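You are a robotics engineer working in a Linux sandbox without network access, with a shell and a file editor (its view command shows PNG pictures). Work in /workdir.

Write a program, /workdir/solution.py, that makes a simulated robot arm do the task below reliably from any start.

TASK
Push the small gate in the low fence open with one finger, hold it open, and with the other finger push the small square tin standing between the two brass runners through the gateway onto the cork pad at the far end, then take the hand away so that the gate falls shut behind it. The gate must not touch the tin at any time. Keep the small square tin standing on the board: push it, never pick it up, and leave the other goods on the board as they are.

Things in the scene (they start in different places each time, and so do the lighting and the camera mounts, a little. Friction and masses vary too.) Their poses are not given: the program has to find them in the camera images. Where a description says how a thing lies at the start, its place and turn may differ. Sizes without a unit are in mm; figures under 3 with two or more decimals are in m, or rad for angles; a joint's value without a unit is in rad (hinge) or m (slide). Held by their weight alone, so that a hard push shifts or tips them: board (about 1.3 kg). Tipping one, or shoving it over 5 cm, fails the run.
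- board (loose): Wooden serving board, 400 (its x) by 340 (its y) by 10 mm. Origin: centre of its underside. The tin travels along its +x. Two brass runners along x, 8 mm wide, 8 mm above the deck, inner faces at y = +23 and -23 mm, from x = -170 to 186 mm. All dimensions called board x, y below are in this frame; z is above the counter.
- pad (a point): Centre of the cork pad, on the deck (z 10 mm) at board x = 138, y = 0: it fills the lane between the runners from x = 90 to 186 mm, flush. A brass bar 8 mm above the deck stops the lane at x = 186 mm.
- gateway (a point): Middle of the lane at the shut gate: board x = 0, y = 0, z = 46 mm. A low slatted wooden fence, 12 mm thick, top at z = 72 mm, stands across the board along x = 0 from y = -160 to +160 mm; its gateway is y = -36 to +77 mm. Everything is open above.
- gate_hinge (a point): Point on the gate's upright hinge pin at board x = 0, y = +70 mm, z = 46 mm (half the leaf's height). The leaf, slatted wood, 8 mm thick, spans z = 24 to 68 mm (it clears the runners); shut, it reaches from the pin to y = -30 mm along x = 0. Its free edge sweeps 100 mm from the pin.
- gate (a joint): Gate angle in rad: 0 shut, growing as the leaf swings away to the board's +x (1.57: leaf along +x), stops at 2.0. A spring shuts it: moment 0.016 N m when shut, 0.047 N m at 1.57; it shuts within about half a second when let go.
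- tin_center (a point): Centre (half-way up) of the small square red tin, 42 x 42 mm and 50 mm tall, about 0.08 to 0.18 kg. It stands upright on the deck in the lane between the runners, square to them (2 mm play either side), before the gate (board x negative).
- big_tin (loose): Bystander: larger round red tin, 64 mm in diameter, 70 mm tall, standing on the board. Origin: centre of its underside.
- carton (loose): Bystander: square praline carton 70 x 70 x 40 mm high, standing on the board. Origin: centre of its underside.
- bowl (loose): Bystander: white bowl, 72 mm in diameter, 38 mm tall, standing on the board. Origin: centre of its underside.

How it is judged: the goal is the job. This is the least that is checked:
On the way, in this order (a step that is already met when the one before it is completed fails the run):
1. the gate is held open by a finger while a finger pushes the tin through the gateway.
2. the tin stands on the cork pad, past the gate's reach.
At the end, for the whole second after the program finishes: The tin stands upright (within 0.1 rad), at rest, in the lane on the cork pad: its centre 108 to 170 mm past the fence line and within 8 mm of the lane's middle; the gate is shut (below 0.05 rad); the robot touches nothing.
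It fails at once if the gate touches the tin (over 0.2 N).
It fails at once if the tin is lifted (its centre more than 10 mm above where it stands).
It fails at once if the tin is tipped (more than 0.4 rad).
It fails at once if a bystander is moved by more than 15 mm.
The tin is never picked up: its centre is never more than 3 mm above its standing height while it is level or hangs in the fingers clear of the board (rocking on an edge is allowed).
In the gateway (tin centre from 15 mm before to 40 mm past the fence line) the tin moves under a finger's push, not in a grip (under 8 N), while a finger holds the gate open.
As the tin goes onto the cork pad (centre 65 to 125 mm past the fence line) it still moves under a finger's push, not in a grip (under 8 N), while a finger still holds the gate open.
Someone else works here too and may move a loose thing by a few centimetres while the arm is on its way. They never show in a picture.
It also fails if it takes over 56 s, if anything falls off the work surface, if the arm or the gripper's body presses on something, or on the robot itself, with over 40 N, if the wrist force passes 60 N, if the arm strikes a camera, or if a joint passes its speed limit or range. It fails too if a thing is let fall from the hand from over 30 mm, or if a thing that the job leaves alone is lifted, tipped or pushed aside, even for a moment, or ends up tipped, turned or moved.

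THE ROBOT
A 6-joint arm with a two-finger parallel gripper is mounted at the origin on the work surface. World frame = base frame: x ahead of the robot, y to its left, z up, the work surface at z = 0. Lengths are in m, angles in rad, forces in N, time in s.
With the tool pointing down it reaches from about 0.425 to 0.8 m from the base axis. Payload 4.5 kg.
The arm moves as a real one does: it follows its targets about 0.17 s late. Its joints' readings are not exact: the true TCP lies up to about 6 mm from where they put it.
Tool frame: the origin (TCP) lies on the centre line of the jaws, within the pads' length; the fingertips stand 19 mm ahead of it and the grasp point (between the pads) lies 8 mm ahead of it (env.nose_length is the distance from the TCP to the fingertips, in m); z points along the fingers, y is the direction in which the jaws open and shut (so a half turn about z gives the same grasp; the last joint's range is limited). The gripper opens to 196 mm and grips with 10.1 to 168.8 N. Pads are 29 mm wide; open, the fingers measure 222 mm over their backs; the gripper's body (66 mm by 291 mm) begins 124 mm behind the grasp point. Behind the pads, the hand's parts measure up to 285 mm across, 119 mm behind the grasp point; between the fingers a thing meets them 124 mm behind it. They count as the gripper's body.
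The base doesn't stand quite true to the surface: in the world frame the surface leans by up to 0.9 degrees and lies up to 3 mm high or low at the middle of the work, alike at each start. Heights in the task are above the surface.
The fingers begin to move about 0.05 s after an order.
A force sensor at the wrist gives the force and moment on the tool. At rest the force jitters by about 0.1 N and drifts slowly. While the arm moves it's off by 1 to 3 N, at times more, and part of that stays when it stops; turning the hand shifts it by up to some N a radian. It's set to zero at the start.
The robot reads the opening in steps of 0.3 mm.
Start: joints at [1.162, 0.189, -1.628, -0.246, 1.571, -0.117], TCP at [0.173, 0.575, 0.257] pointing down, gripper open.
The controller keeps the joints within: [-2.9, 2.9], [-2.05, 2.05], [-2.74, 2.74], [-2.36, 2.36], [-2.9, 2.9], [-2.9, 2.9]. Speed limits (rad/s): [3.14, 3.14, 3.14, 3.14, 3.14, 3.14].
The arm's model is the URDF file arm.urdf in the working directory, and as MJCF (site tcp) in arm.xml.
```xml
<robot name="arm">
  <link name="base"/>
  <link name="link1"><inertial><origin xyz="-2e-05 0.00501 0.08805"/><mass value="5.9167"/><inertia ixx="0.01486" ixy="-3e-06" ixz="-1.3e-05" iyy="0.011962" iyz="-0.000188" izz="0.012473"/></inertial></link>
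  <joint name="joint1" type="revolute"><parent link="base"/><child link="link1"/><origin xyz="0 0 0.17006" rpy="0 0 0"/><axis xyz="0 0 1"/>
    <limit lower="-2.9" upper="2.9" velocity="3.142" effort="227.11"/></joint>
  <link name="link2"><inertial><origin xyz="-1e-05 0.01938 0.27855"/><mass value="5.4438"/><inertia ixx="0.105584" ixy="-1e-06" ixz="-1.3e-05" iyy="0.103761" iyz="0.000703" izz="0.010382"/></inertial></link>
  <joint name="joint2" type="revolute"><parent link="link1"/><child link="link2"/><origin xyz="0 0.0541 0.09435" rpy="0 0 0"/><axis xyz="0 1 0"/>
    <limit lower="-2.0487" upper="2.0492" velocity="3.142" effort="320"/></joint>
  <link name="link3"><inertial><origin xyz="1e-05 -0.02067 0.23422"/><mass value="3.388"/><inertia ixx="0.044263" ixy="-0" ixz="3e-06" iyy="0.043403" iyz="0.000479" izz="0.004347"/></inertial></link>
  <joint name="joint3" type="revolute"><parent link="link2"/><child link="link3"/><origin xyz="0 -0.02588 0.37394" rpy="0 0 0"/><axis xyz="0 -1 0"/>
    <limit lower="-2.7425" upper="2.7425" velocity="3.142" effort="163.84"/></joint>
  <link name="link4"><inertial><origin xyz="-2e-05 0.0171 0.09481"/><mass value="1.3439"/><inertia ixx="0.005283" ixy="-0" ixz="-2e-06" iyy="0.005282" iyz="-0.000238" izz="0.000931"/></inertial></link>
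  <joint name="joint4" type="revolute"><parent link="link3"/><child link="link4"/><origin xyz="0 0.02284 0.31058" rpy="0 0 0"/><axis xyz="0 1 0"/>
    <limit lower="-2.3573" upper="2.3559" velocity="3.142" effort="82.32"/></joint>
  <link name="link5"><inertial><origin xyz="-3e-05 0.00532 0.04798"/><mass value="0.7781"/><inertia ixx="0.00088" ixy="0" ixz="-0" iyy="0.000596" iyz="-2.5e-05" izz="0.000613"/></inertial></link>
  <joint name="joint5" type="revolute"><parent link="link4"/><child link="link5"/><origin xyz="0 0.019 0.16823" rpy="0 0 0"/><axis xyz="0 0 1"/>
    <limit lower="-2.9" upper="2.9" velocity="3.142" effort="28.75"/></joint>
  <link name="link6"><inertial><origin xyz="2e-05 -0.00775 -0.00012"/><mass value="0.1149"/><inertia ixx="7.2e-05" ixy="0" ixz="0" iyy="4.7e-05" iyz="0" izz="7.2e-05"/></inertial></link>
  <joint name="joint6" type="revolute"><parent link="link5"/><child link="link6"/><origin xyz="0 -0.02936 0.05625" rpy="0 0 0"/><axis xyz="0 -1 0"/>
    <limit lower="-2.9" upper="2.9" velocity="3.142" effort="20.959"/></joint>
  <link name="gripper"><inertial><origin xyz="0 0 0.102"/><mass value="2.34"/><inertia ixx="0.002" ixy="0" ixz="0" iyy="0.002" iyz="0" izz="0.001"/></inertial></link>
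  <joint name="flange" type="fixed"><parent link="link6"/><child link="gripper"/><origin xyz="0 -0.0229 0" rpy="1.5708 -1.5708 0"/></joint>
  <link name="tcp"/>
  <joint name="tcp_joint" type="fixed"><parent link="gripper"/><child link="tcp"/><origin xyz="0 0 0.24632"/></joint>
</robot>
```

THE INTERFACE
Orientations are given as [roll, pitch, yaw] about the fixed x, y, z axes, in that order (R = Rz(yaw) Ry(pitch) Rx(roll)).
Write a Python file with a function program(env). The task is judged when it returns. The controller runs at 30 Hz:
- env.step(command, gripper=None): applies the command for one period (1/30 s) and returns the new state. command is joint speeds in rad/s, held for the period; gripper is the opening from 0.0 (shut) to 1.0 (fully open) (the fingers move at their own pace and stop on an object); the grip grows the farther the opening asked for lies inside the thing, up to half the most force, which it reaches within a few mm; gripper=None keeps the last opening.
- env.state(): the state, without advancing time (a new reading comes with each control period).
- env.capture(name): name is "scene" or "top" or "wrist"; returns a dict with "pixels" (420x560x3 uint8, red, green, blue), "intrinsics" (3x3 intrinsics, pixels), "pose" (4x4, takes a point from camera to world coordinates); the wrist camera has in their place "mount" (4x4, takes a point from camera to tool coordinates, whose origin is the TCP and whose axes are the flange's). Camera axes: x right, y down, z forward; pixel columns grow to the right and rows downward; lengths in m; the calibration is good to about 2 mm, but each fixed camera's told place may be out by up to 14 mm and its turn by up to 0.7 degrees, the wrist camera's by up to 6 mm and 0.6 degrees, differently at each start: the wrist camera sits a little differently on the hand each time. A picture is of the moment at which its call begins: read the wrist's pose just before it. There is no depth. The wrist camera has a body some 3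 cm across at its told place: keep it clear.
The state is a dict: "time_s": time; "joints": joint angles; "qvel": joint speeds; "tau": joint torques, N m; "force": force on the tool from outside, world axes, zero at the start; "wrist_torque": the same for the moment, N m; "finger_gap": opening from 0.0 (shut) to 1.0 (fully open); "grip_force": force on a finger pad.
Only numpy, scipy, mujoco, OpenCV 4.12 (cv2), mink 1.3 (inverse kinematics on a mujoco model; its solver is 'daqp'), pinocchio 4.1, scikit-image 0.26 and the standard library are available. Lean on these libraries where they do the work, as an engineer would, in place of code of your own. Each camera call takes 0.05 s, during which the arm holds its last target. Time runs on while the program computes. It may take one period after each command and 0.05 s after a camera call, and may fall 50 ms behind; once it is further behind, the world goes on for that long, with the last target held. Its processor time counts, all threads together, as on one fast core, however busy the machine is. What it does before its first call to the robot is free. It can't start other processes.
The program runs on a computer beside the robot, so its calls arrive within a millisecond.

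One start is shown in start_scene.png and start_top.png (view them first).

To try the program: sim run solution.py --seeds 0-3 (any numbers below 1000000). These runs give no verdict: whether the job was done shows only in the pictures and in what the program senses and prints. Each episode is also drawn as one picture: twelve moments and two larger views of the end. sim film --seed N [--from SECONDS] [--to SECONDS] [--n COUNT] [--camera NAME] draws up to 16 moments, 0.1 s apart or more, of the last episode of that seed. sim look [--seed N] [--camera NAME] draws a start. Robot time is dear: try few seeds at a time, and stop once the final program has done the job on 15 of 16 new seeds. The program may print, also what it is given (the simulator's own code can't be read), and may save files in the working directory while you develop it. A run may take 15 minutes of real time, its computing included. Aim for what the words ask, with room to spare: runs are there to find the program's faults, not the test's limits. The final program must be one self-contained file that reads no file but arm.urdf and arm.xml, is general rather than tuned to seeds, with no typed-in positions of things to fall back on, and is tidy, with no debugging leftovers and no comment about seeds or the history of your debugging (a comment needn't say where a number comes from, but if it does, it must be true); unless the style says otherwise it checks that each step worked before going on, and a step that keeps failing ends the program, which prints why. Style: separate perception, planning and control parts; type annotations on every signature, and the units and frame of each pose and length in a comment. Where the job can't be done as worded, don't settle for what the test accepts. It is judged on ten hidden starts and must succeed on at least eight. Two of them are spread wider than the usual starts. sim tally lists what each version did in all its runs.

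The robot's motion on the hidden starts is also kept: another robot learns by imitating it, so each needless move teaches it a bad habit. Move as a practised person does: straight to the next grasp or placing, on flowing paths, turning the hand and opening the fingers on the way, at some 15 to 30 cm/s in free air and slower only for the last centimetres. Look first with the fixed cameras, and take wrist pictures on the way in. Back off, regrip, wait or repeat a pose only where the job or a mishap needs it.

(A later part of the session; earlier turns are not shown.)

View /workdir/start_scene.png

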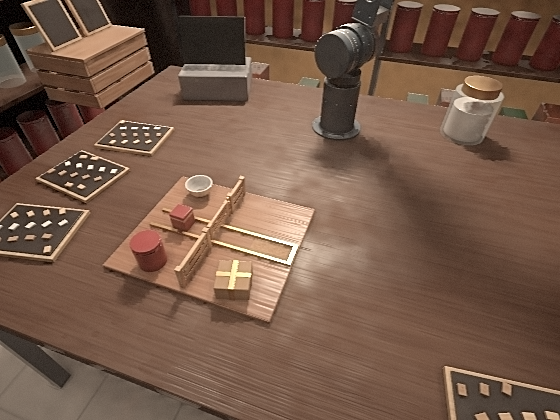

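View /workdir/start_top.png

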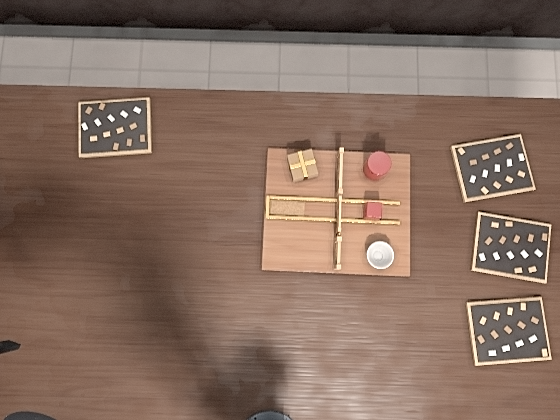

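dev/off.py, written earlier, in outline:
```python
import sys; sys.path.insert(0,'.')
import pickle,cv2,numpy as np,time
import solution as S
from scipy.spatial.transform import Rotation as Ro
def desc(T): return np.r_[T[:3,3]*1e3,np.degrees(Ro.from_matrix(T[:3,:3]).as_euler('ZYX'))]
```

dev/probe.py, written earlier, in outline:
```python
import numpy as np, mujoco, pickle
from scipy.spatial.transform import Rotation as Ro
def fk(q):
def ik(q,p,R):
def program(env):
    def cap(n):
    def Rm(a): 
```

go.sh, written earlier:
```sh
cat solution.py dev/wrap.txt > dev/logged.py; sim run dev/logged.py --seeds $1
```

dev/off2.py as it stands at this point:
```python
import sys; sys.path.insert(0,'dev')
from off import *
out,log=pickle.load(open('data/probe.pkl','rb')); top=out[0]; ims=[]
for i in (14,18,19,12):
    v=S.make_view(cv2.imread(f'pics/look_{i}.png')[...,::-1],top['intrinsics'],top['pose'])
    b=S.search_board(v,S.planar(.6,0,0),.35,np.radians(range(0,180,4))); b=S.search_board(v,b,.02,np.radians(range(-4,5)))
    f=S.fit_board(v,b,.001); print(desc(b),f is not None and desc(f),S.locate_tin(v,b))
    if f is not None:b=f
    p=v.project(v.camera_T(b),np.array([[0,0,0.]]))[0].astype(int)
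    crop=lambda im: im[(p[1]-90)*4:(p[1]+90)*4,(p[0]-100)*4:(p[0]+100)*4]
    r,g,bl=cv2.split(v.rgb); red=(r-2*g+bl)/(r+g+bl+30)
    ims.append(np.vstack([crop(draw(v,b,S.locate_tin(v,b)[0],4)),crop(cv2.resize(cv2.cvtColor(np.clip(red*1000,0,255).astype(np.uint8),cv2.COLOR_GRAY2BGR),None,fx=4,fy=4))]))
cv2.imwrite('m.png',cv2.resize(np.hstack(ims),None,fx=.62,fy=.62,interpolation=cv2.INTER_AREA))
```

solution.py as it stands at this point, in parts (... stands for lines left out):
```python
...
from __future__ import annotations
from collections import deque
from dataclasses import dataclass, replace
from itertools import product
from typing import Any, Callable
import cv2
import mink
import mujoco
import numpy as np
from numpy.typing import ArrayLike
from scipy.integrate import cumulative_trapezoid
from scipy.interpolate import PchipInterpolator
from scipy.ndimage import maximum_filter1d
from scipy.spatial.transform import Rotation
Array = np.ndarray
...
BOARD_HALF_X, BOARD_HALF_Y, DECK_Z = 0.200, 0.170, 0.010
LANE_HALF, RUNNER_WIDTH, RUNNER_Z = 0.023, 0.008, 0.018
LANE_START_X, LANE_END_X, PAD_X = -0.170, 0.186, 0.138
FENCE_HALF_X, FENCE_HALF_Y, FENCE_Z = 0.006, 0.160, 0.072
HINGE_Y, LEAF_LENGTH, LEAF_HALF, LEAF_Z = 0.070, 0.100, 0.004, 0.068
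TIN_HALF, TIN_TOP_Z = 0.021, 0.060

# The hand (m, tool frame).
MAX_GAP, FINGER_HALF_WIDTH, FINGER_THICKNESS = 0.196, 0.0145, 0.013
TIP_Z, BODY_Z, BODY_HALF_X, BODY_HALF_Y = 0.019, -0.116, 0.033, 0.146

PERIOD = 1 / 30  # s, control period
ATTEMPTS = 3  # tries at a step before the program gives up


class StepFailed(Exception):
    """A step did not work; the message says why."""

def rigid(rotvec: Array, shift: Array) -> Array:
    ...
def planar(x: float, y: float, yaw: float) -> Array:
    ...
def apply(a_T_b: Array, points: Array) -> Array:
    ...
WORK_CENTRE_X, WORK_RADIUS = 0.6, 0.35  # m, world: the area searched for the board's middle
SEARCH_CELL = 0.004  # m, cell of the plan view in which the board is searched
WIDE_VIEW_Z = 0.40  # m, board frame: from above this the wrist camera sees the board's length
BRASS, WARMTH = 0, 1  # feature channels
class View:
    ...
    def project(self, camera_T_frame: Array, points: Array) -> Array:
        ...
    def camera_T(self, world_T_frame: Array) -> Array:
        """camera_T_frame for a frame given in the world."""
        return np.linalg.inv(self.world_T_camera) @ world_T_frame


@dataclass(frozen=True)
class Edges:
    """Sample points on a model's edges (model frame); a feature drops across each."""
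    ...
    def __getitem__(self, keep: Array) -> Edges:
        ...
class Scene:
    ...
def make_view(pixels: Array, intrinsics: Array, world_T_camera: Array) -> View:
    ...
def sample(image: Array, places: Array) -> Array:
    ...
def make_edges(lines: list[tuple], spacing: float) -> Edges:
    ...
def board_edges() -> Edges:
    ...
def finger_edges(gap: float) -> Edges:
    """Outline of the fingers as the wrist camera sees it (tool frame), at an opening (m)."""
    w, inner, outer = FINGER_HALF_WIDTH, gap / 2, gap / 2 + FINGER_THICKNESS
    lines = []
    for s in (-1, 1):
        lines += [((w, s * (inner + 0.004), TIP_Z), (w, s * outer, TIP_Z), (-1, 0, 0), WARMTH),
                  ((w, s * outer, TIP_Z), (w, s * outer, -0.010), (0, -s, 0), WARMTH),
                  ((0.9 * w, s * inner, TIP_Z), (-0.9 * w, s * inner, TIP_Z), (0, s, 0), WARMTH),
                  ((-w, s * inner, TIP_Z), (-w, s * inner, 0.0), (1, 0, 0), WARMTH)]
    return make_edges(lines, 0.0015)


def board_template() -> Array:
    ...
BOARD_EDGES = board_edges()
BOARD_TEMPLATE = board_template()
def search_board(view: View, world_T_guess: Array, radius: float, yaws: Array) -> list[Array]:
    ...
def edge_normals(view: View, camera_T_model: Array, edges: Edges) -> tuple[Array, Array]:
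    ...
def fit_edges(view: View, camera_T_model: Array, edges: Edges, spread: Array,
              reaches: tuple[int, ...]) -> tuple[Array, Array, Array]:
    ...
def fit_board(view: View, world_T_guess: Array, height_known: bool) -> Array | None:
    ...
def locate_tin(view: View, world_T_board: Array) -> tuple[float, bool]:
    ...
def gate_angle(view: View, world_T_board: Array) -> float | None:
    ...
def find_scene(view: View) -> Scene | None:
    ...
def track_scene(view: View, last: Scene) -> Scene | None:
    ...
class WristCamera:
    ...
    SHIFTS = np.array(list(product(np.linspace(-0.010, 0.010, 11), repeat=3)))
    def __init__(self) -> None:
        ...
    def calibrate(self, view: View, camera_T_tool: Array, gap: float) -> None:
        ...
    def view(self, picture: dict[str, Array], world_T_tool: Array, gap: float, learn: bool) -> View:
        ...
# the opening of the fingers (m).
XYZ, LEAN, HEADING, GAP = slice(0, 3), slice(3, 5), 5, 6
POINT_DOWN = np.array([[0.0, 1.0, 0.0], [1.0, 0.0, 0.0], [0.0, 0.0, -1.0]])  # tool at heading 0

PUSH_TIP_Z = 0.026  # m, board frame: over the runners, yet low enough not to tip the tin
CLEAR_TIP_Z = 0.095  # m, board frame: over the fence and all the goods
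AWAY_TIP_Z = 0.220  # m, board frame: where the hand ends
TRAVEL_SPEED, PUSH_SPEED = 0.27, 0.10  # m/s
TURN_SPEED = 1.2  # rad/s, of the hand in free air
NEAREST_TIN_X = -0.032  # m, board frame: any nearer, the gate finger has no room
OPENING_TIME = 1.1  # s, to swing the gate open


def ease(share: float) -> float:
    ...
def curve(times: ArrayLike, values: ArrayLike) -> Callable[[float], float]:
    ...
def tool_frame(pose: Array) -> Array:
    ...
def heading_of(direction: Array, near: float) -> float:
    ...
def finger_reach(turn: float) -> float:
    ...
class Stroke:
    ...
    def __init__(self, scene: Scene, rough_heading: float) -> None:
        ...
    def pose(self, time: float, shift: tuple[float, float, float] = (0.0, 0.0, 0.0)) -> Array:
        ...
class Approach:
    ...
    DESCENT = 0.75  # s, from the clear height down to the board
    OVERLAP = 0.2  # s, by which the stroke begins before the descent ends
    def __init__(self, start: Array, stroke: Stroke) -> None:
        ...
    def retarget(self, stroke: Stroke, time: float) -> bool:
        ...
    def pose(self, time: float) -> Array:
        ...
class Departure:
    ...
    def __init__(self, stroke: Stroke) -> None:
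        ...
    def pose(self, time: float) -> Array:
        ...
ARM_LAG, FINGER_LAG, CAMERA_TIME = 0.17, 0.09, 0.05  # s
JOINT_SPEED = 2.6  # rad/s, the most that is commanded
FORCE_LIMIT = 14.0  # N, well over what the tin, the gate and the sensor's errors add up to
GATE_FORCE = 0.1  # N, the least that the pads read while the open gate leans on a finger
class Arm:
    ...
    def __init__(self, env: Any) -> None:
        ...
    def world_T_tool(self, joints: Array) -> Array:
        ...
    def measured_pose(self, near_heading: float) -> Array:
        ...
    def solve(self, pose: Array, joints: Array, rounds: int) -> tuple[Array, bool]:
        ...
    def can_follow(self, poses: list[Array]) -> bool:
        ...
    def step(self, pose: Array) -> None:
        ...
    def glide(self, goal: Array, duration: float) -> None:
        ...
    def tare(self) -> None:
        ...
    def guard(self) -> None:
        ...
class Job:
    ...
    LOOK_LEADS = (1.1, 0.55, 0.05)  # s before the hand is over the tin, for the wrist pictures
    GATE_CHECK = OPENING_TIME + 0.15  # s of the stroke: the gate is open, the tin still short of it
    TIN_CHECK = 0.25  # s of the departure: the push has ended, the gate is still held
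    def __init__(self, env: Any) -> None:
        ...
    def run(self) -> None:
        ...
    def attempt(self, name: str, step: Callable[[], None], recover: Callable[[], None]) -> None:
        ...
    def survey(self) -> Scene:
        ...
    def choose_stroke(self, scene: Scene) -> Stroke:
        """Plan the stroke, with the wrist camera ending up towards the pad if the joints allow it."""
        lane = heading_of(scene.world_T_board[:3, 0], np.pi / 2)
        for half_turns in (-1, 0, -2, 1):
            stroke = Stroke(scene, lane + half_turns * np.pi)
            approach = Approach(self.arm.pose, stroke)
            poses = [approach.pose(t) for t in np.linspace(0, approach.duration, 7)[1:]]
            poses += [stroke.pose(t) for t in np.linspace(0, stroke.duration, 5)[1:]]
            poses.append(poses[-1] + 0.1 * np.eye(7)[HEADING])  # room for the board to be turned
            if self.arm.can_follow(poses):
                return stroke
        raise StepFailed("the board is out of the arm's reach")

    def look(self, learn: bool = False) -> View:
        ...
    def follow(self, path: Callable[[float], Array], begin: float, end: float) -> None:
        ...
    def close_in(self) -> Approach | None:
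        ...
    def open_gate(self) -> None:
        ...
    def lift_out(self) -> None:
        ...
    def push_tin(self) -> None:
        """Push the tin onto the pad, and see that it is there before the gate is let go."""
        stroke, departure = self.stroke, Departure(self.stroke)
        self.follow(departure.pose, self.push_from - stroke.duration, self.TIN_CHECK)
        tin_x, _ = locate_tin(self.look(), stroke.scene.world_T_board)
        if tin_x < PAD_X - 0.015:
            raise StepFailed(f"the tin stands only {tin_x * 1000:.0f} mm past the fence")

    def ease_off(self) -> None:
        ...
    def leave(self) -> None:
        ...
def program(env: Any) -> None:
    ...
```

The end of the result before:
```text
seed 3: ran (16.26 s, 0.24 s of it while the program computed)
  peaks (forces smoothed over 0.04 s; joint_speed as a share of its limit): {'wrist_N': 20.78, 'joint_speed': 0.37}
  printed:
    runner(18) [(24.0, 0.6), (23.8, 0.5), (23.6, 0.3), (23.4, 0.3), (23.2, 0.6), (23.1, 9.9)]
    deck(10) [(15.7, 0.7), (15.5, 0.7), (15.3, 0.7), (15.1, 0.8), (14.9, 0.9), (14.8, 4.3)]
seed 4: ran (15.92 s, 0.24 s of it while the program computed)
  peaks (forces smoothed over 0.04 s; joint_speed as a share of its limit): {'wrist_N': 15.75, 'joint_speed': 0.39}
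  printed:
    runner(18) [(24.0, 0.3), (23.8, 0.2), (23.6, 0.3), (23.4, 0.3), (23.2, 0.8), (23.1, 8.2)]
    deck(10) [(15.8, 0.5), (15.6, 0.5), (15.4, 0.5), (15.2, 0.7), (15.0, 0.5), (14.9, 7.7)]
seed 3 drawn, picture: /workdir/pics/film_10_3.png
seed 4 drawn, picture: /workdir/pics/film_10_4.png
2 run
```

```bash
cd /workdir; python - <<'E'
s=open('solution.py').read()
a=s.index('    w, inner, outer = FINGER_HALF_WIDTH'); b=s.index('    return make_edges(lines, 0.0015)')
blk=s[a:b].replace('TIP_Z','end').replace("    lines = []\n","    end = OUTLINE_END_Z\n    lines = []\n").replace('-0.010','end - 0.029').replace("s * inner, 0.0)","s * inner, end - 0.019)")
s=s[:a]+blk+s[b:]
s=s.replace("0.033, 0.146\n","0.033, 0.146\nOUTLINE_END_Z = 0.014  # where the fingers' outline ends in a picture, short of where they touch\n")
open('solution.py','w').write(s)
E
cat solution.py dev/touch.txt > dev/touch.py; sim run dev/touch.py --seeds 7; sh dev/go.sh 8-15
```

```text
seed 7: ran (17.61 s, 0.23 s of it while the program computed)
  peaks (forces smoothed over 0.04 s; joint_speed as a share of its limit): {'wrist_N': 10.91, 'joint_speed': 0.38}
  printed:
    runner(18) [(19.4, 0.3), (19.2, 0.3), (19.0, 0.1), (18.8, 0.2), (18.6, 0.2), (18.5, 6.6)]
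    deck(10) [(11.2, 0.5), (11.0, 0.7), (10.8, 0.6), (10.6, 0.5), (10.4, 0.5), (10.2, 4.8)]
seed 7 drawn, picture: /workdir/pics/film_11_7.png
1 run
seed 8: ran (11.45 s, 0.25 s of it while the program computed)
  peaks (forces smoothed over 0.04 s; joint_speed as a share of its limit): {'wrist_N': 2.29, 'joint_speed': 0.39}
  printed:
     0.30 find_scene ([528.0, -13.2, 0.0, 106.3, 0.0, 0.0], -67.5)
     3.07 track_scene ([533.7, -6.4, 2.4, 106.6, 0.0, -0.0], -67.5)
     3.62 track_scene ([533.0, -8.0, 3.0, 106.5, 0.2, -0.0], -66.5)
     4.13 track_scene ([532.4, -6.6, 3.1, 106.5, 0.2, -0.0], -68.0)
     5.98 gate_angle None
     10.15 track_scene ([534.2, -5.3, 3.5, 106.6, 0.2, -0.2], 136.5)
     10.15 gate_angle 0.01
    done: the tin stands 137 mm past the fence, the gate is shut
     cal 4 [ 8.1 -2.2 -1.4  0.3] [4.6 0.4 0.6 1.5]
     gaps [(3.02, 0.083), (3.57, 0.083), (4.08, 0.083), (5.93, 0.083), (8.58, 0.083)]
     maxF 4.7 grip 0.9
      data/r008_693.pkl
seed 9: ran (11.82 s, 0.22 s of it while the program computed)
  peaks (forces smoothed over 0.04 s; joint_speed as a share of its limit): {'wrist_N': 2.34, 'joint_speed': 0.39}
  printed:
     0.27 find_scene ([706.6, 20.0, 0.0, 105.6, 0.0, 0.0], -79.5)
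     3.33 track_scene ([697.0, 13.2, 1.6, 105.7, 0.0, 0.0], -79.5)
     3.88 track_scene ([696.6, 11.4, 2.8, 105.8, 0.1, -0.1], -79.5)
     4.40 track_scene ([695.6, 12.1, 2.8, 105.8, 0.1, -0.0], -78.5)
     6.25 gate_angle None
     10.52 track_scene ([694.9, 13.6, 2.3, 105.9, 0.1, -0.0], 137.0)
     10.52 gate_angle -0.0
    done: the tin stands 137 mm past the fence, the gate is shut
     cal 2 [ 1.4 -0.1  3.  -0.2] [3.6 0.  0.2 0.1]
     gaps [(3.28, 0.083), (3.83, 0.083), (4.35, 0.083), (6.2, 0.083), (8.95, 0.083)]
     maxF 4.9 grip 1.0
      data/r010_214.pkl
seed 10: ran (11.29 s, 0.23 s of it while the program computed)
  peaks (forces smoothed over 0.04 s; joint_speed as a share of its limit): {'wrist_N': 2.29, 'joint_speed': 0.38}
  printed:
     0.28 find_scene ([550.9, 72.8, 0.0, 69.6, 0.0, 0.0], -92.0)
     2.64 track_scene ([555.4, 68.3, 2.1, 69.9, -0.0, 0.1], -93.0)
     3.19 track_scene ([555.4, 67.1, 2.7, 69.9, -0.0, 0.0], -92.0)
     3.71 track_scene ([555.0, 66.6, 2.9, 69.9, 0.0, -0.1], -92.5)
     5.56 gate_angle None
     9.99 track_scene ([554.2, 66.3, 2.6, 69.9, 0.1, 0.0], 138.5)
     9.99 gate_angle -0.01
    done: the tin stands 139 mm past the fence, the gate is shut
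     cal 4 [-0.5 -3.9 -4.   4.7] [4.7 0.4 0.1 0.9]
     gaps [(2.59, 0.083), (3.14, 0.083), (3.66, 0.083), (5.51, 0.083), (8.43, 0.083)]
     maxF 4.4 grip 0.7
      data/r007_421.pkl
seed 11: ran (11.82 s, 0.16 s of it while the program computed)
  peaks (forces smoothed over 0.04 s; joint_speed as a share of its limit): {'wrist_N': 2.34, 'joint_speed': 0.38}
  printed:
     0.21 find_scene ([545.3, -14.7, 0.0, 63.2, 0.0, 0.0], -114.0)
     2.94 track_scene ([565.1, -19.5, 3.9, 62.8, 0.0, -0.0], -116.5)
     3.49 track_scene ([563.6, -21.0, 3.8, 62.8, 0.1, -0.2], -114.0)
     4.01 track_scene ([563.9, -17.5, 3.7, 63.0, 0.0, -0.2], -115.5)
     5.86 gate_angle None
     10.53 track_scene ([566.5, -17.2, 3.0, 63.2, -0.0, -0.4], 137.0)
     10.53 gate_angle -0.02
    done: the tin stands 137 mm past the fence, the gate is shut
     cal 4 [ 6.1 -5.3  3.   3.4] [2.  0.3 0.4 0.9]
     gaps [(2.89, 0.083), (3.44, 0.083), (3.96, 0.083), (5.81, 0.083), (8.96, 0.083)]
     maxF 3.9 grip 0.9
      data/r009_935.pkl
seed 12: ran (11.75 s, 0.22 s of it while the program computed)
  peaks (forces smoothed over 0.04 s; joint_speed as a share of its limit): {'wrist_N': 2.4, 'joint_speed': 0.38}
  printed:
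     0.27 find_scene ([532.7, -14.3, 0.0, 71.3, 0.0, 0.0], -101.5)
     3.00 track_scene ([536.8, -24.4, 1.6, 71.6, 0.0, -0.0], -103.5)
     3.55 track_scene ([536.5, -25.3, 3.2, 71.6, -0.0, -0.1], -102.5)
     4.07 track_scene ([536.3, -25.8, 3.3, 71.6, -0.0, -0.1], -103.0)
     5.92 gate_angle None
     10.45 track_scene ([536.1, -26.7, 2.0, 71.5, 0.1, -0.1], 138.5)
     10.45 gate_angle -0.01
    done: the tin stands 139 mm past the fence, the gate is shut
     cal 4 [ 3.8  1.  -0.7 -2.4] [2.4 0.2 0.  0.3]
     gaps [(2.95, 0.083), (3.5, 0.083), (4.02, 0.083), (5.87, 0.083), (8.88, 0.083)]
     maxF 3.6 grip 0.9
      data/r011_88.pkl
seed 13: ran (11.56 s, 0.12 s of it while the program computed)
  peaks (forces smoothed over 0.04 s; joint_speed as a share of its limit): {'wrist_N': 2.39, 'joint_speed': 0.38}
  printed:
     0.17 find_scene ([621.2, 98.2, 0.0, 76.2, 0.0, 0.0], -122.0)
     2.67 track_scene ([610.8, 85.3, 2.9, 76.4, 0.0, -0.2], -122.5)
     3.23 track_scene ([609.6, 83.5, 2.6, 76.3, 0.2, -0.3], -120.5)
     3.74 track_scene ([608.6, 83.6, 2.6, 76.3, 0.1, -0.3], -120.5)
     5.59 gate_angle None
     10.26 track_scene ([609.4, 86.1, 2.2, 76.4, 0.0, -0.3], 136.5)
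     10.26 gate_angle -0.01
    done: the tin stands 137 mm past the fence, the gate is shut
     cal 4 [ 4.1 -0.3  4.  -1.2] [0.4 0.2 0.2 0.5]
     gaps [(2.62, 0.083), (3.17, 0.083), (3.69, 0.083), (5.54, 0.083), (8.69, 0.083)]
     maxF 5.0 grip 0.7
      data/r013_168.pkl
seed 14: ran (11.89 s, 0.26 s of it while the program computed)
  peaks (forces smoothed over 0.04 s; joint_speed as a share of its limit): {'wrist_N': 2.53, 'joint_speed': 0.39}
  printed:
     0.31 find_scene ([600.9, -33.5, 0.0, 111.1, 0.0, 0.0], -83.0)
     3.34 track_scene ([605.5, -46.5, 2.1, 110.3, -0.0, 0.0], -83.0)
     3.89 track_scene ([605.7, -47.7, 3.2, 110.5, -0.1, 0.0], -85.0)
     4.41 track_scene ([605.5, -47.8, 3.2, 110.5, -0.2, 0.1], -83.5)
     6.26 gate_angle None
     10.59 track_scene ([605.4, -48.8, 1.6, 110.5, -0.1, 0.1], 138.0)
     10.59 gate_angle 0.01
    done: the tin stands 138 mm past the fence, the gate is shut
     cal 3 [ 1.8 -3.2  1.2  0.7] [1.1 0.3 0.  0.4]
     gaps [(3.29, 0.083), (3.84, 0.083), (4.36, 0.083), (6.21, 0.083), (9.03, 0.083)]
     maxF 3.1 grip 1.8
      data/r012_665.pkl
seed 15: ran (10.99 s, 0.23 s of it while the program computed)
  peaks (forces smoothed over 0.04 s; joint_speed as a share of its limit): {'wrist_N': 2.38, 'joint_speed': 0.39}
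  printed:
     0.28 find_scene ([574.5, 146.3, 0.0, 64.0, 0.0, 0.0], -86.5)
     2.38 track_scene ([576.5, 137.8, 0.9, 63.9, 0.0, 0.0], -90.0)
     2.92 track_scene ([576.8, 137.3, 4.2, 63.8, 0.1, -0.1], -88.0)
     3.44 track_scene ([578.0, 140.2, 4.2, 63.7, 0.0, -0.1], -89.5)
     5.29 gate_angle None
     9.69 track_scene ([577.2, 136.1, 1.3, 63.9, 0.2, -0.1], 140.0)
     9.69 gate_angle 0.02
    done: the tin stands 140 mm past the fence, the gate is shut
     cal 4 [ 2.8 -0.6 -5.6 -3. ] [1.8 0.2 0.1 0.9]
     gaps [(2.33, 0.083), (2.88, 0.083), (3.39, 0.083), (5.24, 0.083), (8.12, 0.083)]
     maxF 4.4 grip 1.7
      data/r014_854.pkl
seed 8 drawn, picture: /workdir/pics/film_19_8.png
seed 9 drawn, picture: /workdir/pics/film_19_9.png
seed 10 drawn, picture: /workdir/pics/film_19_10.png
seed 11 drawn, picture: /workdir/pics/film_19_11.png
seed 12 drawn, picture: /workdir/pics/film_19_12.png
seed 13 drawn, picture: /workdir/pics/film_19_13.png
seed 14 drawn, picture: /workdir/pics/film_19_14.png
seed 15 drawn, picture: /workdir/pics/film_19_15.png
8 run
```

```bash
cd /workdir; cat > dev/cmp.py <<'E'
import sys; sys.path.insert(0,'dev')
from off import *
from probe import fk
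def rect(v,B,z=.055):
    H=v.intrinsics@v.camera_T(B)[:3]@np.array([[.0014,0,-.22],[0,-.0014,.19],[0,0,z],[0,0,1]])
    im=cv2.warpPerspective(v.rgb[...,::-1].astype(np.uint8),H,(314,272),flags=cv2.INTER_LINEAR|cv2.WARP_INVERSE_MAP)
    for k in range(0,314,36): cv2.line(im,(k+13,0),(k+13,272),(255,255,0)); cv2.line(im,(0,k+28),(314,k+28),(255,255,0))
    return im
rows=[]
for f in sys.argv[1:]:
    r=pickle.load(open(f,'rb')); c=r['pics'][0]; v=S.make_view(c['pixels'],c['intrinsics'],c['pose']); sc=S.find_scene(v); row=[rect(v,S.fit_board(v,sc.world_T_board,False))]; W=S.WristCamera()
    for i in (1,3,-1):
        c=r['pics'][i]; v=W.view(c,fk(c['state']['joints']),c['state']['finger_gap']*.196,True)
        if i!=1: sc=S.track_scene(v,sc); row.append(rect(v,sc.world_T_board))
    cv2.putText(row[0],f[5:9],(5,20),0,.7,(255,255,255),2); rows.append(np.hstack(row))
if len(rows)%2: rows.append(rows[0]*0)
cv2.imwrite('m.png',np.vstack([np.hstack(rows[i:i+2]) for i in range(0,len(rows),2)]))
E
python dev/cmp.py data/r00[1-9]* data/r01*
```

View /workdir/m.png

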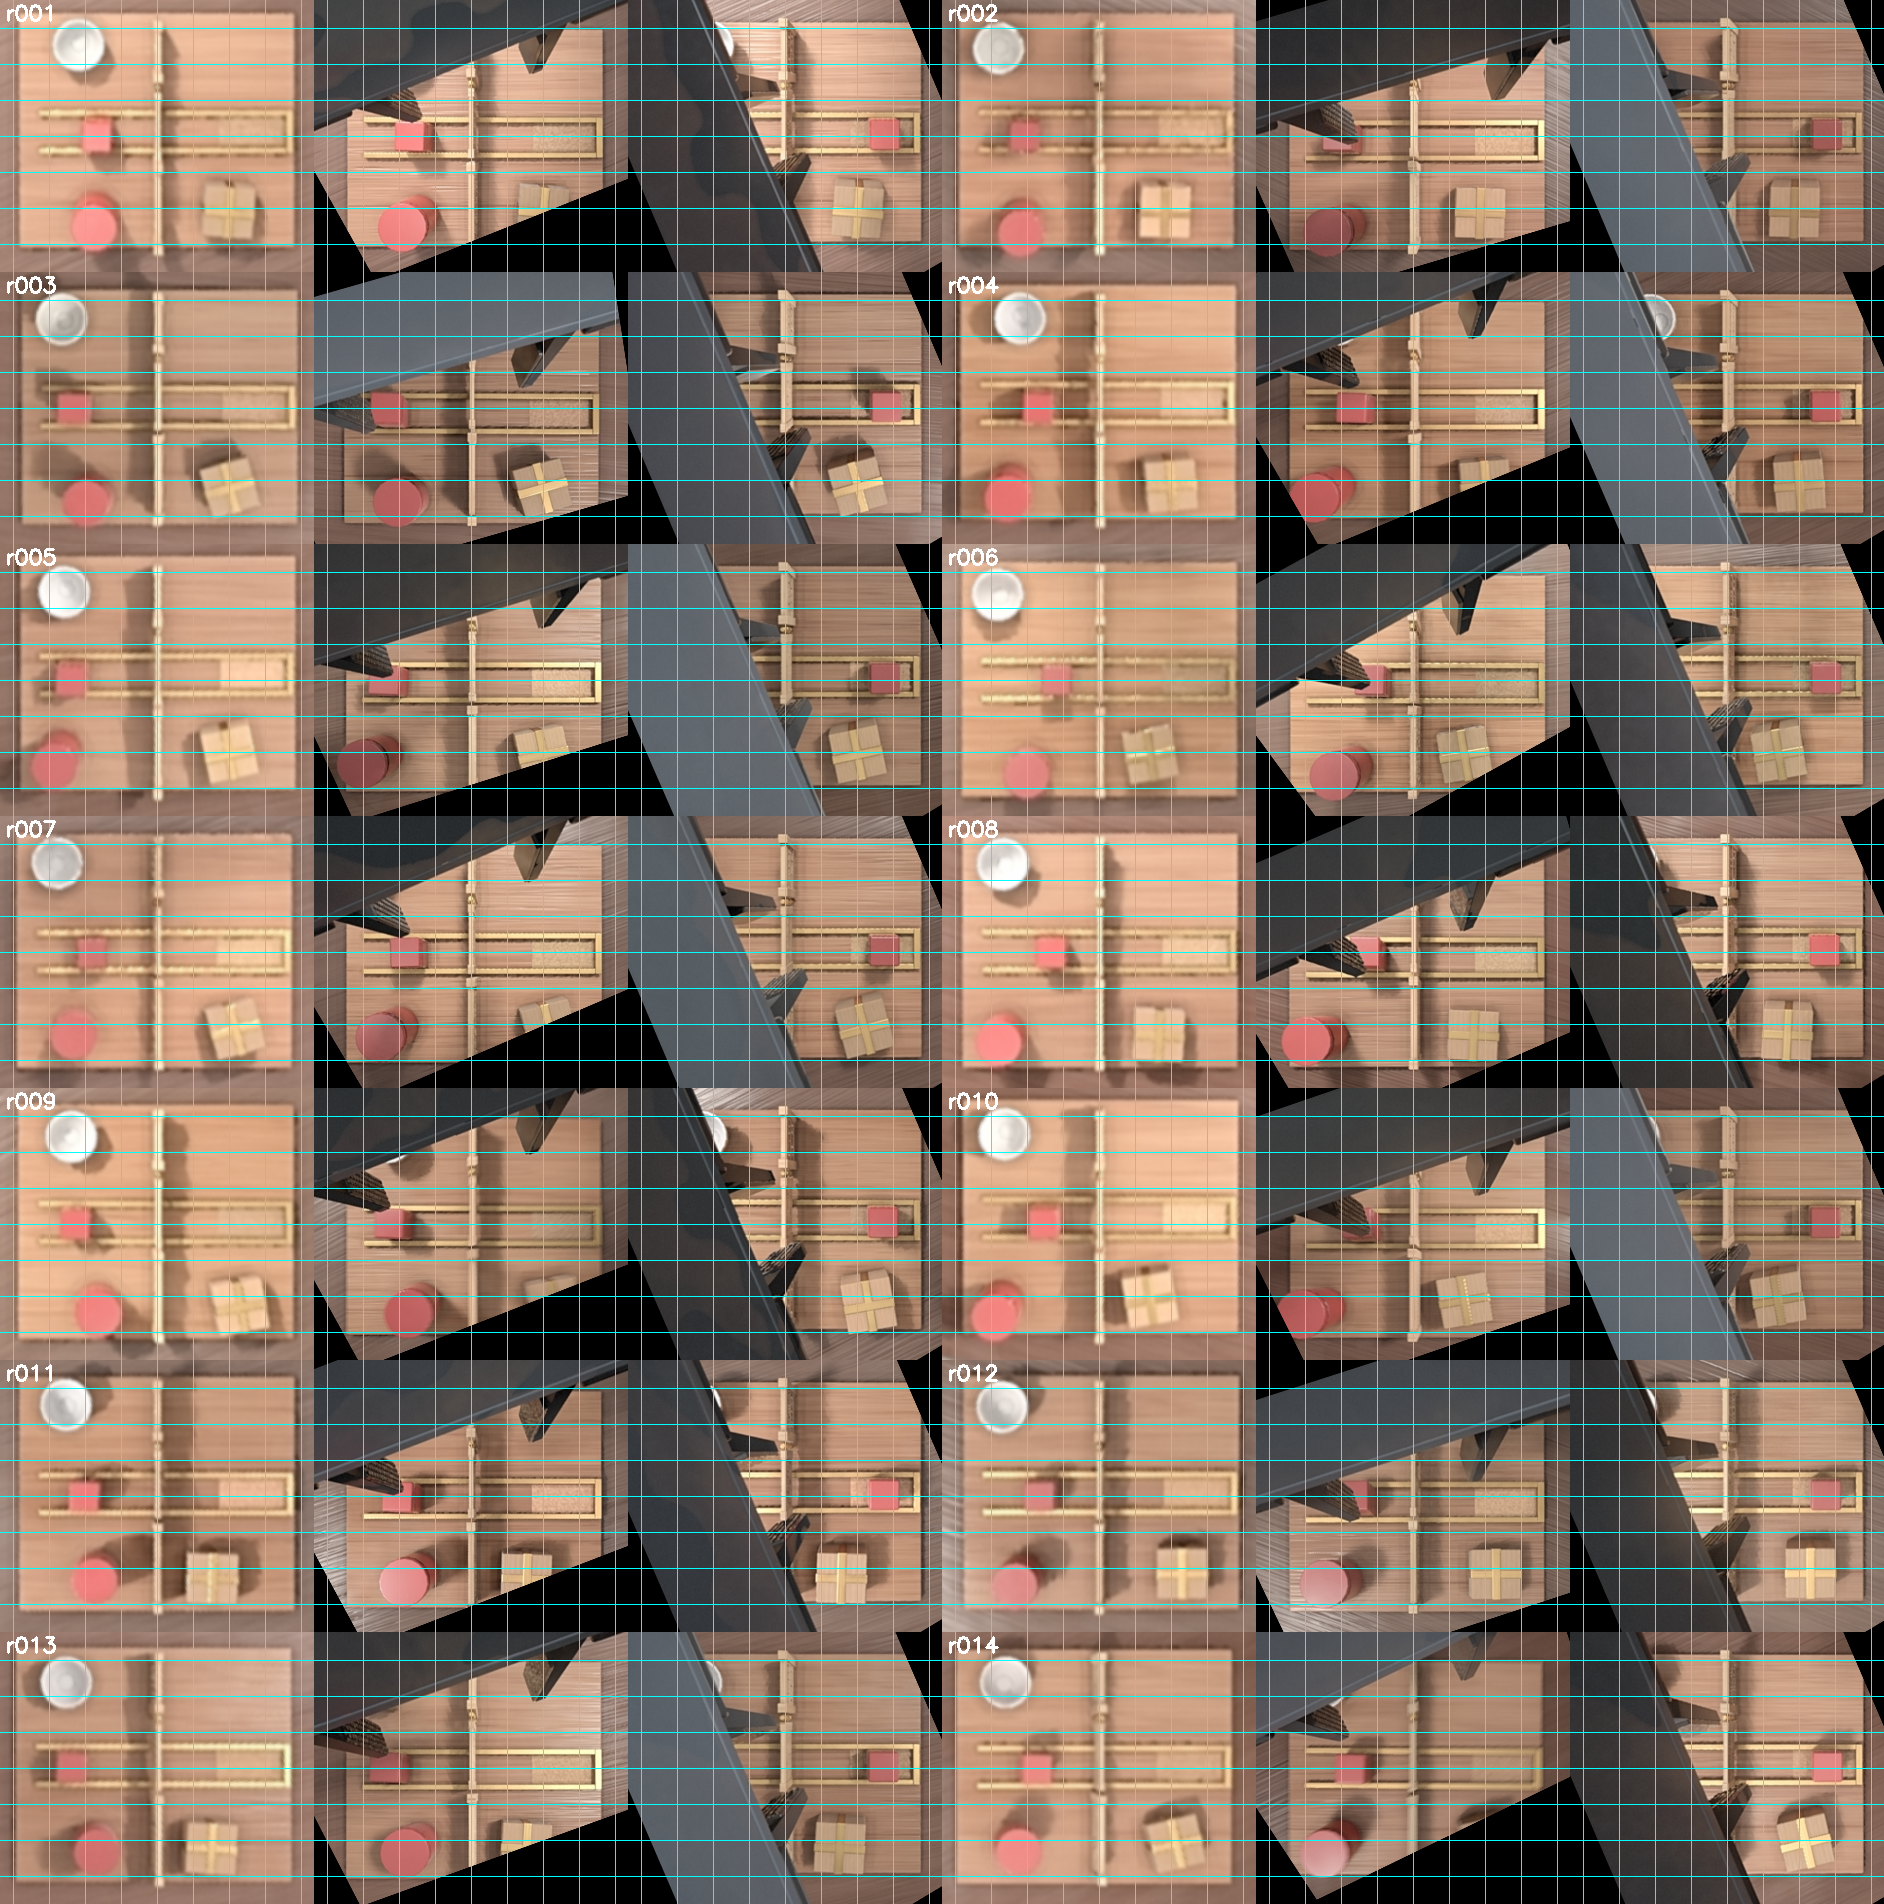

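```bash
cd /workdir; python - <<'E'
s=open('solution.py').read()
def rep(a,b):
    global s
    assert s.count(a)==1,a
    s=s.replace(a,b)
rep('''        tin_x, _ = locate_tin(self.look(), stroke.scene.world_T_board)
        if tin_x < PAD_X - 0.015:
            raise StepFailed(f"the tin stands only {tin_x * 1000:.0f} mm past the fence")
''','''        view, board = self.look(), stroke.scene.world_T_board
        tin_x, seen = locate_tin(view, board)
        if seen and tin_x < PAD_X - 0.015:
            raise StepFailed(f"the tin stands only {tin_x * 1000:.0f} mm past the fence")
        if not seen and view.shows(apply(board, np.array([PAD_X, 0.0, TIN_TOP_Z]))):
            raise StepFailed("the tin is not on the pad")
''')
rep('''        return np.linalg.inv(self.world_T_camera) @ world_T_frame
''','''        return np.linalg.inv(self.world_T_camera) @ world_T_frame

    def shows(self, point: Array) -> bool:
        """Whether a point (m, world) is in the picture and not hidden by the hand."""
        return sample(self.clear, self.project(self.camera_T(np.eye(4)), point[None, None])).item() > 0.5
''')
rep("0.27, 0.10","0.26, 0.10")
open('solution.py','w').write(s)
E
for s in $(seq 100 139); do sim look --seed $s --camera top; done > looks.txt
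cat > dev/rob.py <<'E'
import sys,glob; sys.path.insert(0,'dev')
from off import *
from probe import fk
from dataclasses import replace
top=pickle.load(open('data/probe.pkl','rb'))[0][0]; R=[]
for l in open('looks.txt'):
    v=S.make_view(cv2.imread(l.split()[1])[...,::-1],top['intrinsics'],top['pose']); sc=S.find_scene(v)
    if sc is None: print('survey none',l)
    else: R.append(np.r_[desc(sc.world_T_board)[[0,1,3]],sc.tin_x*1e3])
print(len(R),np.min(R,0),np.max(R,0))
rng=np.random.default_rng(0); E={2:[],3:[],4:[]}
for f in sorted(glob.glob('data/r0*')):
    r=pickle.load(open(f,'rb')); W=S.WristCamera(); c=r['pics'][0]; sc=S.find_scene(S.make_view(c['pixels'],c['intrinsics'],c['pose']))
    for i in (1,2,3,4):
        c=r['pics'][i]; v=W.view(c,fk(c['state']['joints']),c['state']['finger_gap']*.196,True)
        if i==1: continue
        n=S.track_scene(v,sc)
        for k in range(12):
            m=S.track_scene(v,replace(sc,world_T_board=sc.world_T_board@S.planar(*rng.uniform(-.05,.05,2),rng.uniform(-.2,.2))))
            e=np.nan if m is None else max(np.abs(desc(m.world_T_board)-desc(n.world_T_board))[:4].max(),abs(m.tin_x-n.tin_x)*1e3*m.tin_seen); E[i].append(e)
        sc=n
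for i in E: e=np.array(E[i]); print(i,len(e),'none',np.isnan(e).sum(),'worst',np.sort(e[~np.isnan(e)])[-5:])
class Env:
    def state(self): return dict(joints=np.array([1.162,0.189,-1.628,-0.246,1.571,-0.117]),finger_gap=1.)
j=S.Job.__new__(S.Job); j.arm=S.Arm(Env())
for x in (.40,.44,.5,.6,.72,.8):
    o=''
    for y in (-.22,-.12,0,.22):
        for a in (40,60,90,110,120,130,140):
            try: st=j.choose_stroke(S.Scene(S.planar(x,y,np.radians(a)),-.1)); o+='%3d'%round((st.lane_heading-np.radians(a))/np.pi)
            except S.StepFailed: o+='  X'
        o+=' |'
    print(x,o)
E
OMP_NUM_THREADS=1 python dev/rob.py
```

```text
40 [ 493.46 -179.45   60.94 -126.  ] [691.86 136.45 117.79 -61.5 ]
2 180 none 0 worst [0.5 0.5 0.5 0.5 0.5]
3 180 none 0 worst [0.16 0.17 0.5  0.5  0.5 ]
4 180 none 0 worst [0.03 0.03 0.04 0.05 0.5 ]
0.4  -1 -1 -1 -2 -2 -2 -2 |  X -1 -1  X  X  X  X |  X  X -1  X  X  X  X | -1 -1 -1 -1 -1 -1 -1 |
0.44  -1 -1 -1 -2 -2 -2 -2 | -1 -1 -1 -1 -2 -2 -2 | -1 -1 -1 -1 -1 -1  X | -1 -1 -1 -1 -1 -1 -1 |
0.5  -1 -1 -1 -2 -2 -2 -2 | -1 -1 -1 -1 -2 -2 -2 | -1 -1 -1 -1 -1 -1 -2 | -1 -1 -1 -1 -1 -1 -1 |
0.6  -1 -1 -1 -1 -2 -2 -2 | -1 -1 -1 -1 -1 -2 -2 | -1 -1 -1 -1 -1 -1 -2 | -1 -1 -1 -1 -1 -1 -1 |
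0.72  -1 -1 -1 -1 -2 -2 -2 | -1 -1 -1 -1 -1 -2 -2 | -1 -1 -1 -1 -1 -1 -2 | -1 -1 -1 -1 -1 -1 -1 |
0.8  -1 -1 -1 -1  X  X  X | -1 -1 -1 -1 -1 -2 -2 | -1 -1 -1 -1 -1 -1 -2 | -1 -1 -1 -1 -1 -1 -1 |
```

```bash
cd /workdir
sed 's/for half_turns in (-1, 0, -2, 1)/for half_turns in (-2,)/' solution.py | cat - dev/wrap.txt > dev/flip.py; sim run dev/flip.py --seeds 8-9
cat > dev/fault.txt <<'E'

_ts=track_scene; _n=[0]
def track_scene(view,last):
    r=_ts(view,last); _n[0]+=1
    if r is not None and _n[0]<=2: r=replace(r,world_T_board=r.world_T_board@planar(.025,-.02,.08))
    return r
_g=Arm.guard; _hit=[6.0,11.6]
def _guard(self):
    if _hit and self.state['time_s']>_hit[0]:
        _hit.pop(0); self.state=dict(self.state,force=self.state['force']+20)
    _g(self)
Arm.guard=_guard
E
cat solution.py dev/fault.txt dev/wrap.txt > dev/fault.py; sim run dev/fault.py --seeds 2
```

```text
seed 8: ran (12.05 s, 0.25 s of it while the program computed)
  peaks (forces smoothed over 0.04 s; joint_speed as a share of its limit): {'wrist_N': 2.25, 'joint_speed': 0.39}
  printed:
     0.30 find_scene ([528.0, -13.2, 0.0, 106.3, 0.0, 0.0], -67.5)
     3.23 track_scene ([532.3, -5.5, 2.0, 106.2, -0.0, 0.0], -67.5)
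     3.78 track_scene ([532.6, -6.0, 2.7, 106.3, -0.0, 0.1], -68.0)
     4.30 track_scene ([532.2, -5.7, 2.9, 106.4, 0.0, 0.2], -68.0)
     6.15 gate_angle 1.56
     10.32 track_scene ([532.0, -6.0, 2.9, 106.5, 0.1, 0.3], -68.0)
     10.53 track_scene ([532.0, -5.9, 3.0, 106.5, 0.1, 0.3], -68.0)
     10.75 track_scene ([532.0, -6.0, 3.0, 106.5, 0.1, 0.3], -68.0)
    stopped: the camera does not show the tin on the pad and the gate shut
     cal 3 [ 7.7 -2.2 -1.4  0.5] [1.7 0.2 0.5 0.7]
     gaps [(3.18, 0.083), (3.73, 0.083), (4.25, 0.083), (6.1, 0.083), (8.75, 0.083), (10.27, 0.083), (10.48, 0.083)]
     maxF 5.1 grip 0.8
      data/r015_693.pkl
seed 9: ran (12.38 s, 0.22 s of it while the program computed)
  peaks (forces smoothed over 0.04 s; joint_speed as a share of its limit): {'wrist_N': 2.49, 'joint_speed': 0.39}
  printed:
     0.27 find_scene ([706.6, 20.0, 0.0, 105.6, 0.0, 0.0], -79.5)
     3.47 track_scene ([695.5, 10.3, 1.7, 105.7, 0.1, 0.1], -79.5)
     4.02 track_scene ([694.8, 9.7, 2.2, 105.7, 0.1, 0.1], -78.5)
     4.53 track_scene ([694.1, 10.9, 2.2, 105.9, 0.2, 0.1], -78.5)
     6.38 gate_angle 1.56
     10.65 track_scene ([696.5, 10.7, 2.6, 106.0, 0.4, 0.1], -78.5)
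     10.87 track_scene ([696.6, 10.7, 2.7, 106.0, 0.4, 0.1], -78.5)
     11.08 track_scene ([696.6, 10.7, 2.6, 106.0, 0.4, 0.1], -78.5)
    stopped: the camera does not show the tin on the pad and the gate shut
     cal 4 [ 3.6 -0.   3.   0.1] [5.5 0.1 0.3 0.6]
     gaps [(3.42, 0.083), (3.97, 0.083), (4.48, 0.083), (6.33, 0.083), (9.08, 0.083), (10.6, 0.083), (10.82, 0.083)]
     maxF 3.7 grip 1.1
      data/r016_214.pkl
seed 8 drawn, picture: /workdir/pics/film_21_8.png
seed 9 drawn, picture: /workdir/pics/film_21_9.png
2 run
seed 2: ran (17.16 s, 0.29 s of it while the program computed)
  peaks (forces smoothed over 0.04 s; joint_speed as a share of its limit): {'wrist_N': 4.96, 'joint_speed': 0.39}
  printed:
     0.34 find_scene ([668.6, -40.0, 0.0, 66.4, 0.0, 0.0], -88.0)
     3.51 track_scene ([691.1, -29.3, 3.3, 71.1, 0.0, -0.1], -88.5)
     4.06 track_scene ([690.1, -30.6, 3.2, 71.0, 0.2, -0.2], -86.5)
     4.58 track_scene ([661.0, -44.6, 2.9, 66.5, 0.2, -0.1], -86.0)
     4.92 track_scene ([660.8, -44.3, 3.0, 66.5, 0.2, -0.2], -86.5)
     5.44 track_scene ([660.8, -44.1, 3.1, 66.5, 0.3, -0.2], -86.5)
    opening the gate: the hand met a force of 34 N
     7.51 track_scene ([661.0, -44.3, 3.1, 66.6, 0.3, -0.2], -87.0)
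     8.03 track_scene ([661.1, -44.0, 3.1, 66.5, 0.4, -0.3], -86.5)
     9.88 gate_angle None
    pushing the tin: the hand met a force of 34 N
     15.86 track_scene ([662.7, -43.5, 3.4, 66.6, 0.3, -0.3], 136.5)
     15.86 gate_angle -0.01
    done: the tin stands 137 mm past the fence, the gate is shut
     cal 5 [ 6.6 -4.9  1.6  2.8] [12.4  1.   0.4  1.1]
     gaps [(3.46, 0.083), (4.01, 0.083), (4.53, 0.083), (4.88, 0.083), (5.39, 0.083), (7.01, 0.083), (7.46, 0.083), (7.97, 0.083), (9.82, 0.083), (12.31, 0.083), (14.29, 0.083)]
     maxF 5.8 grip 1.3
      data/r017_0.pkl
seed 2 drawn, picture: /workdir/pics/film_22_2.png
1 run
```

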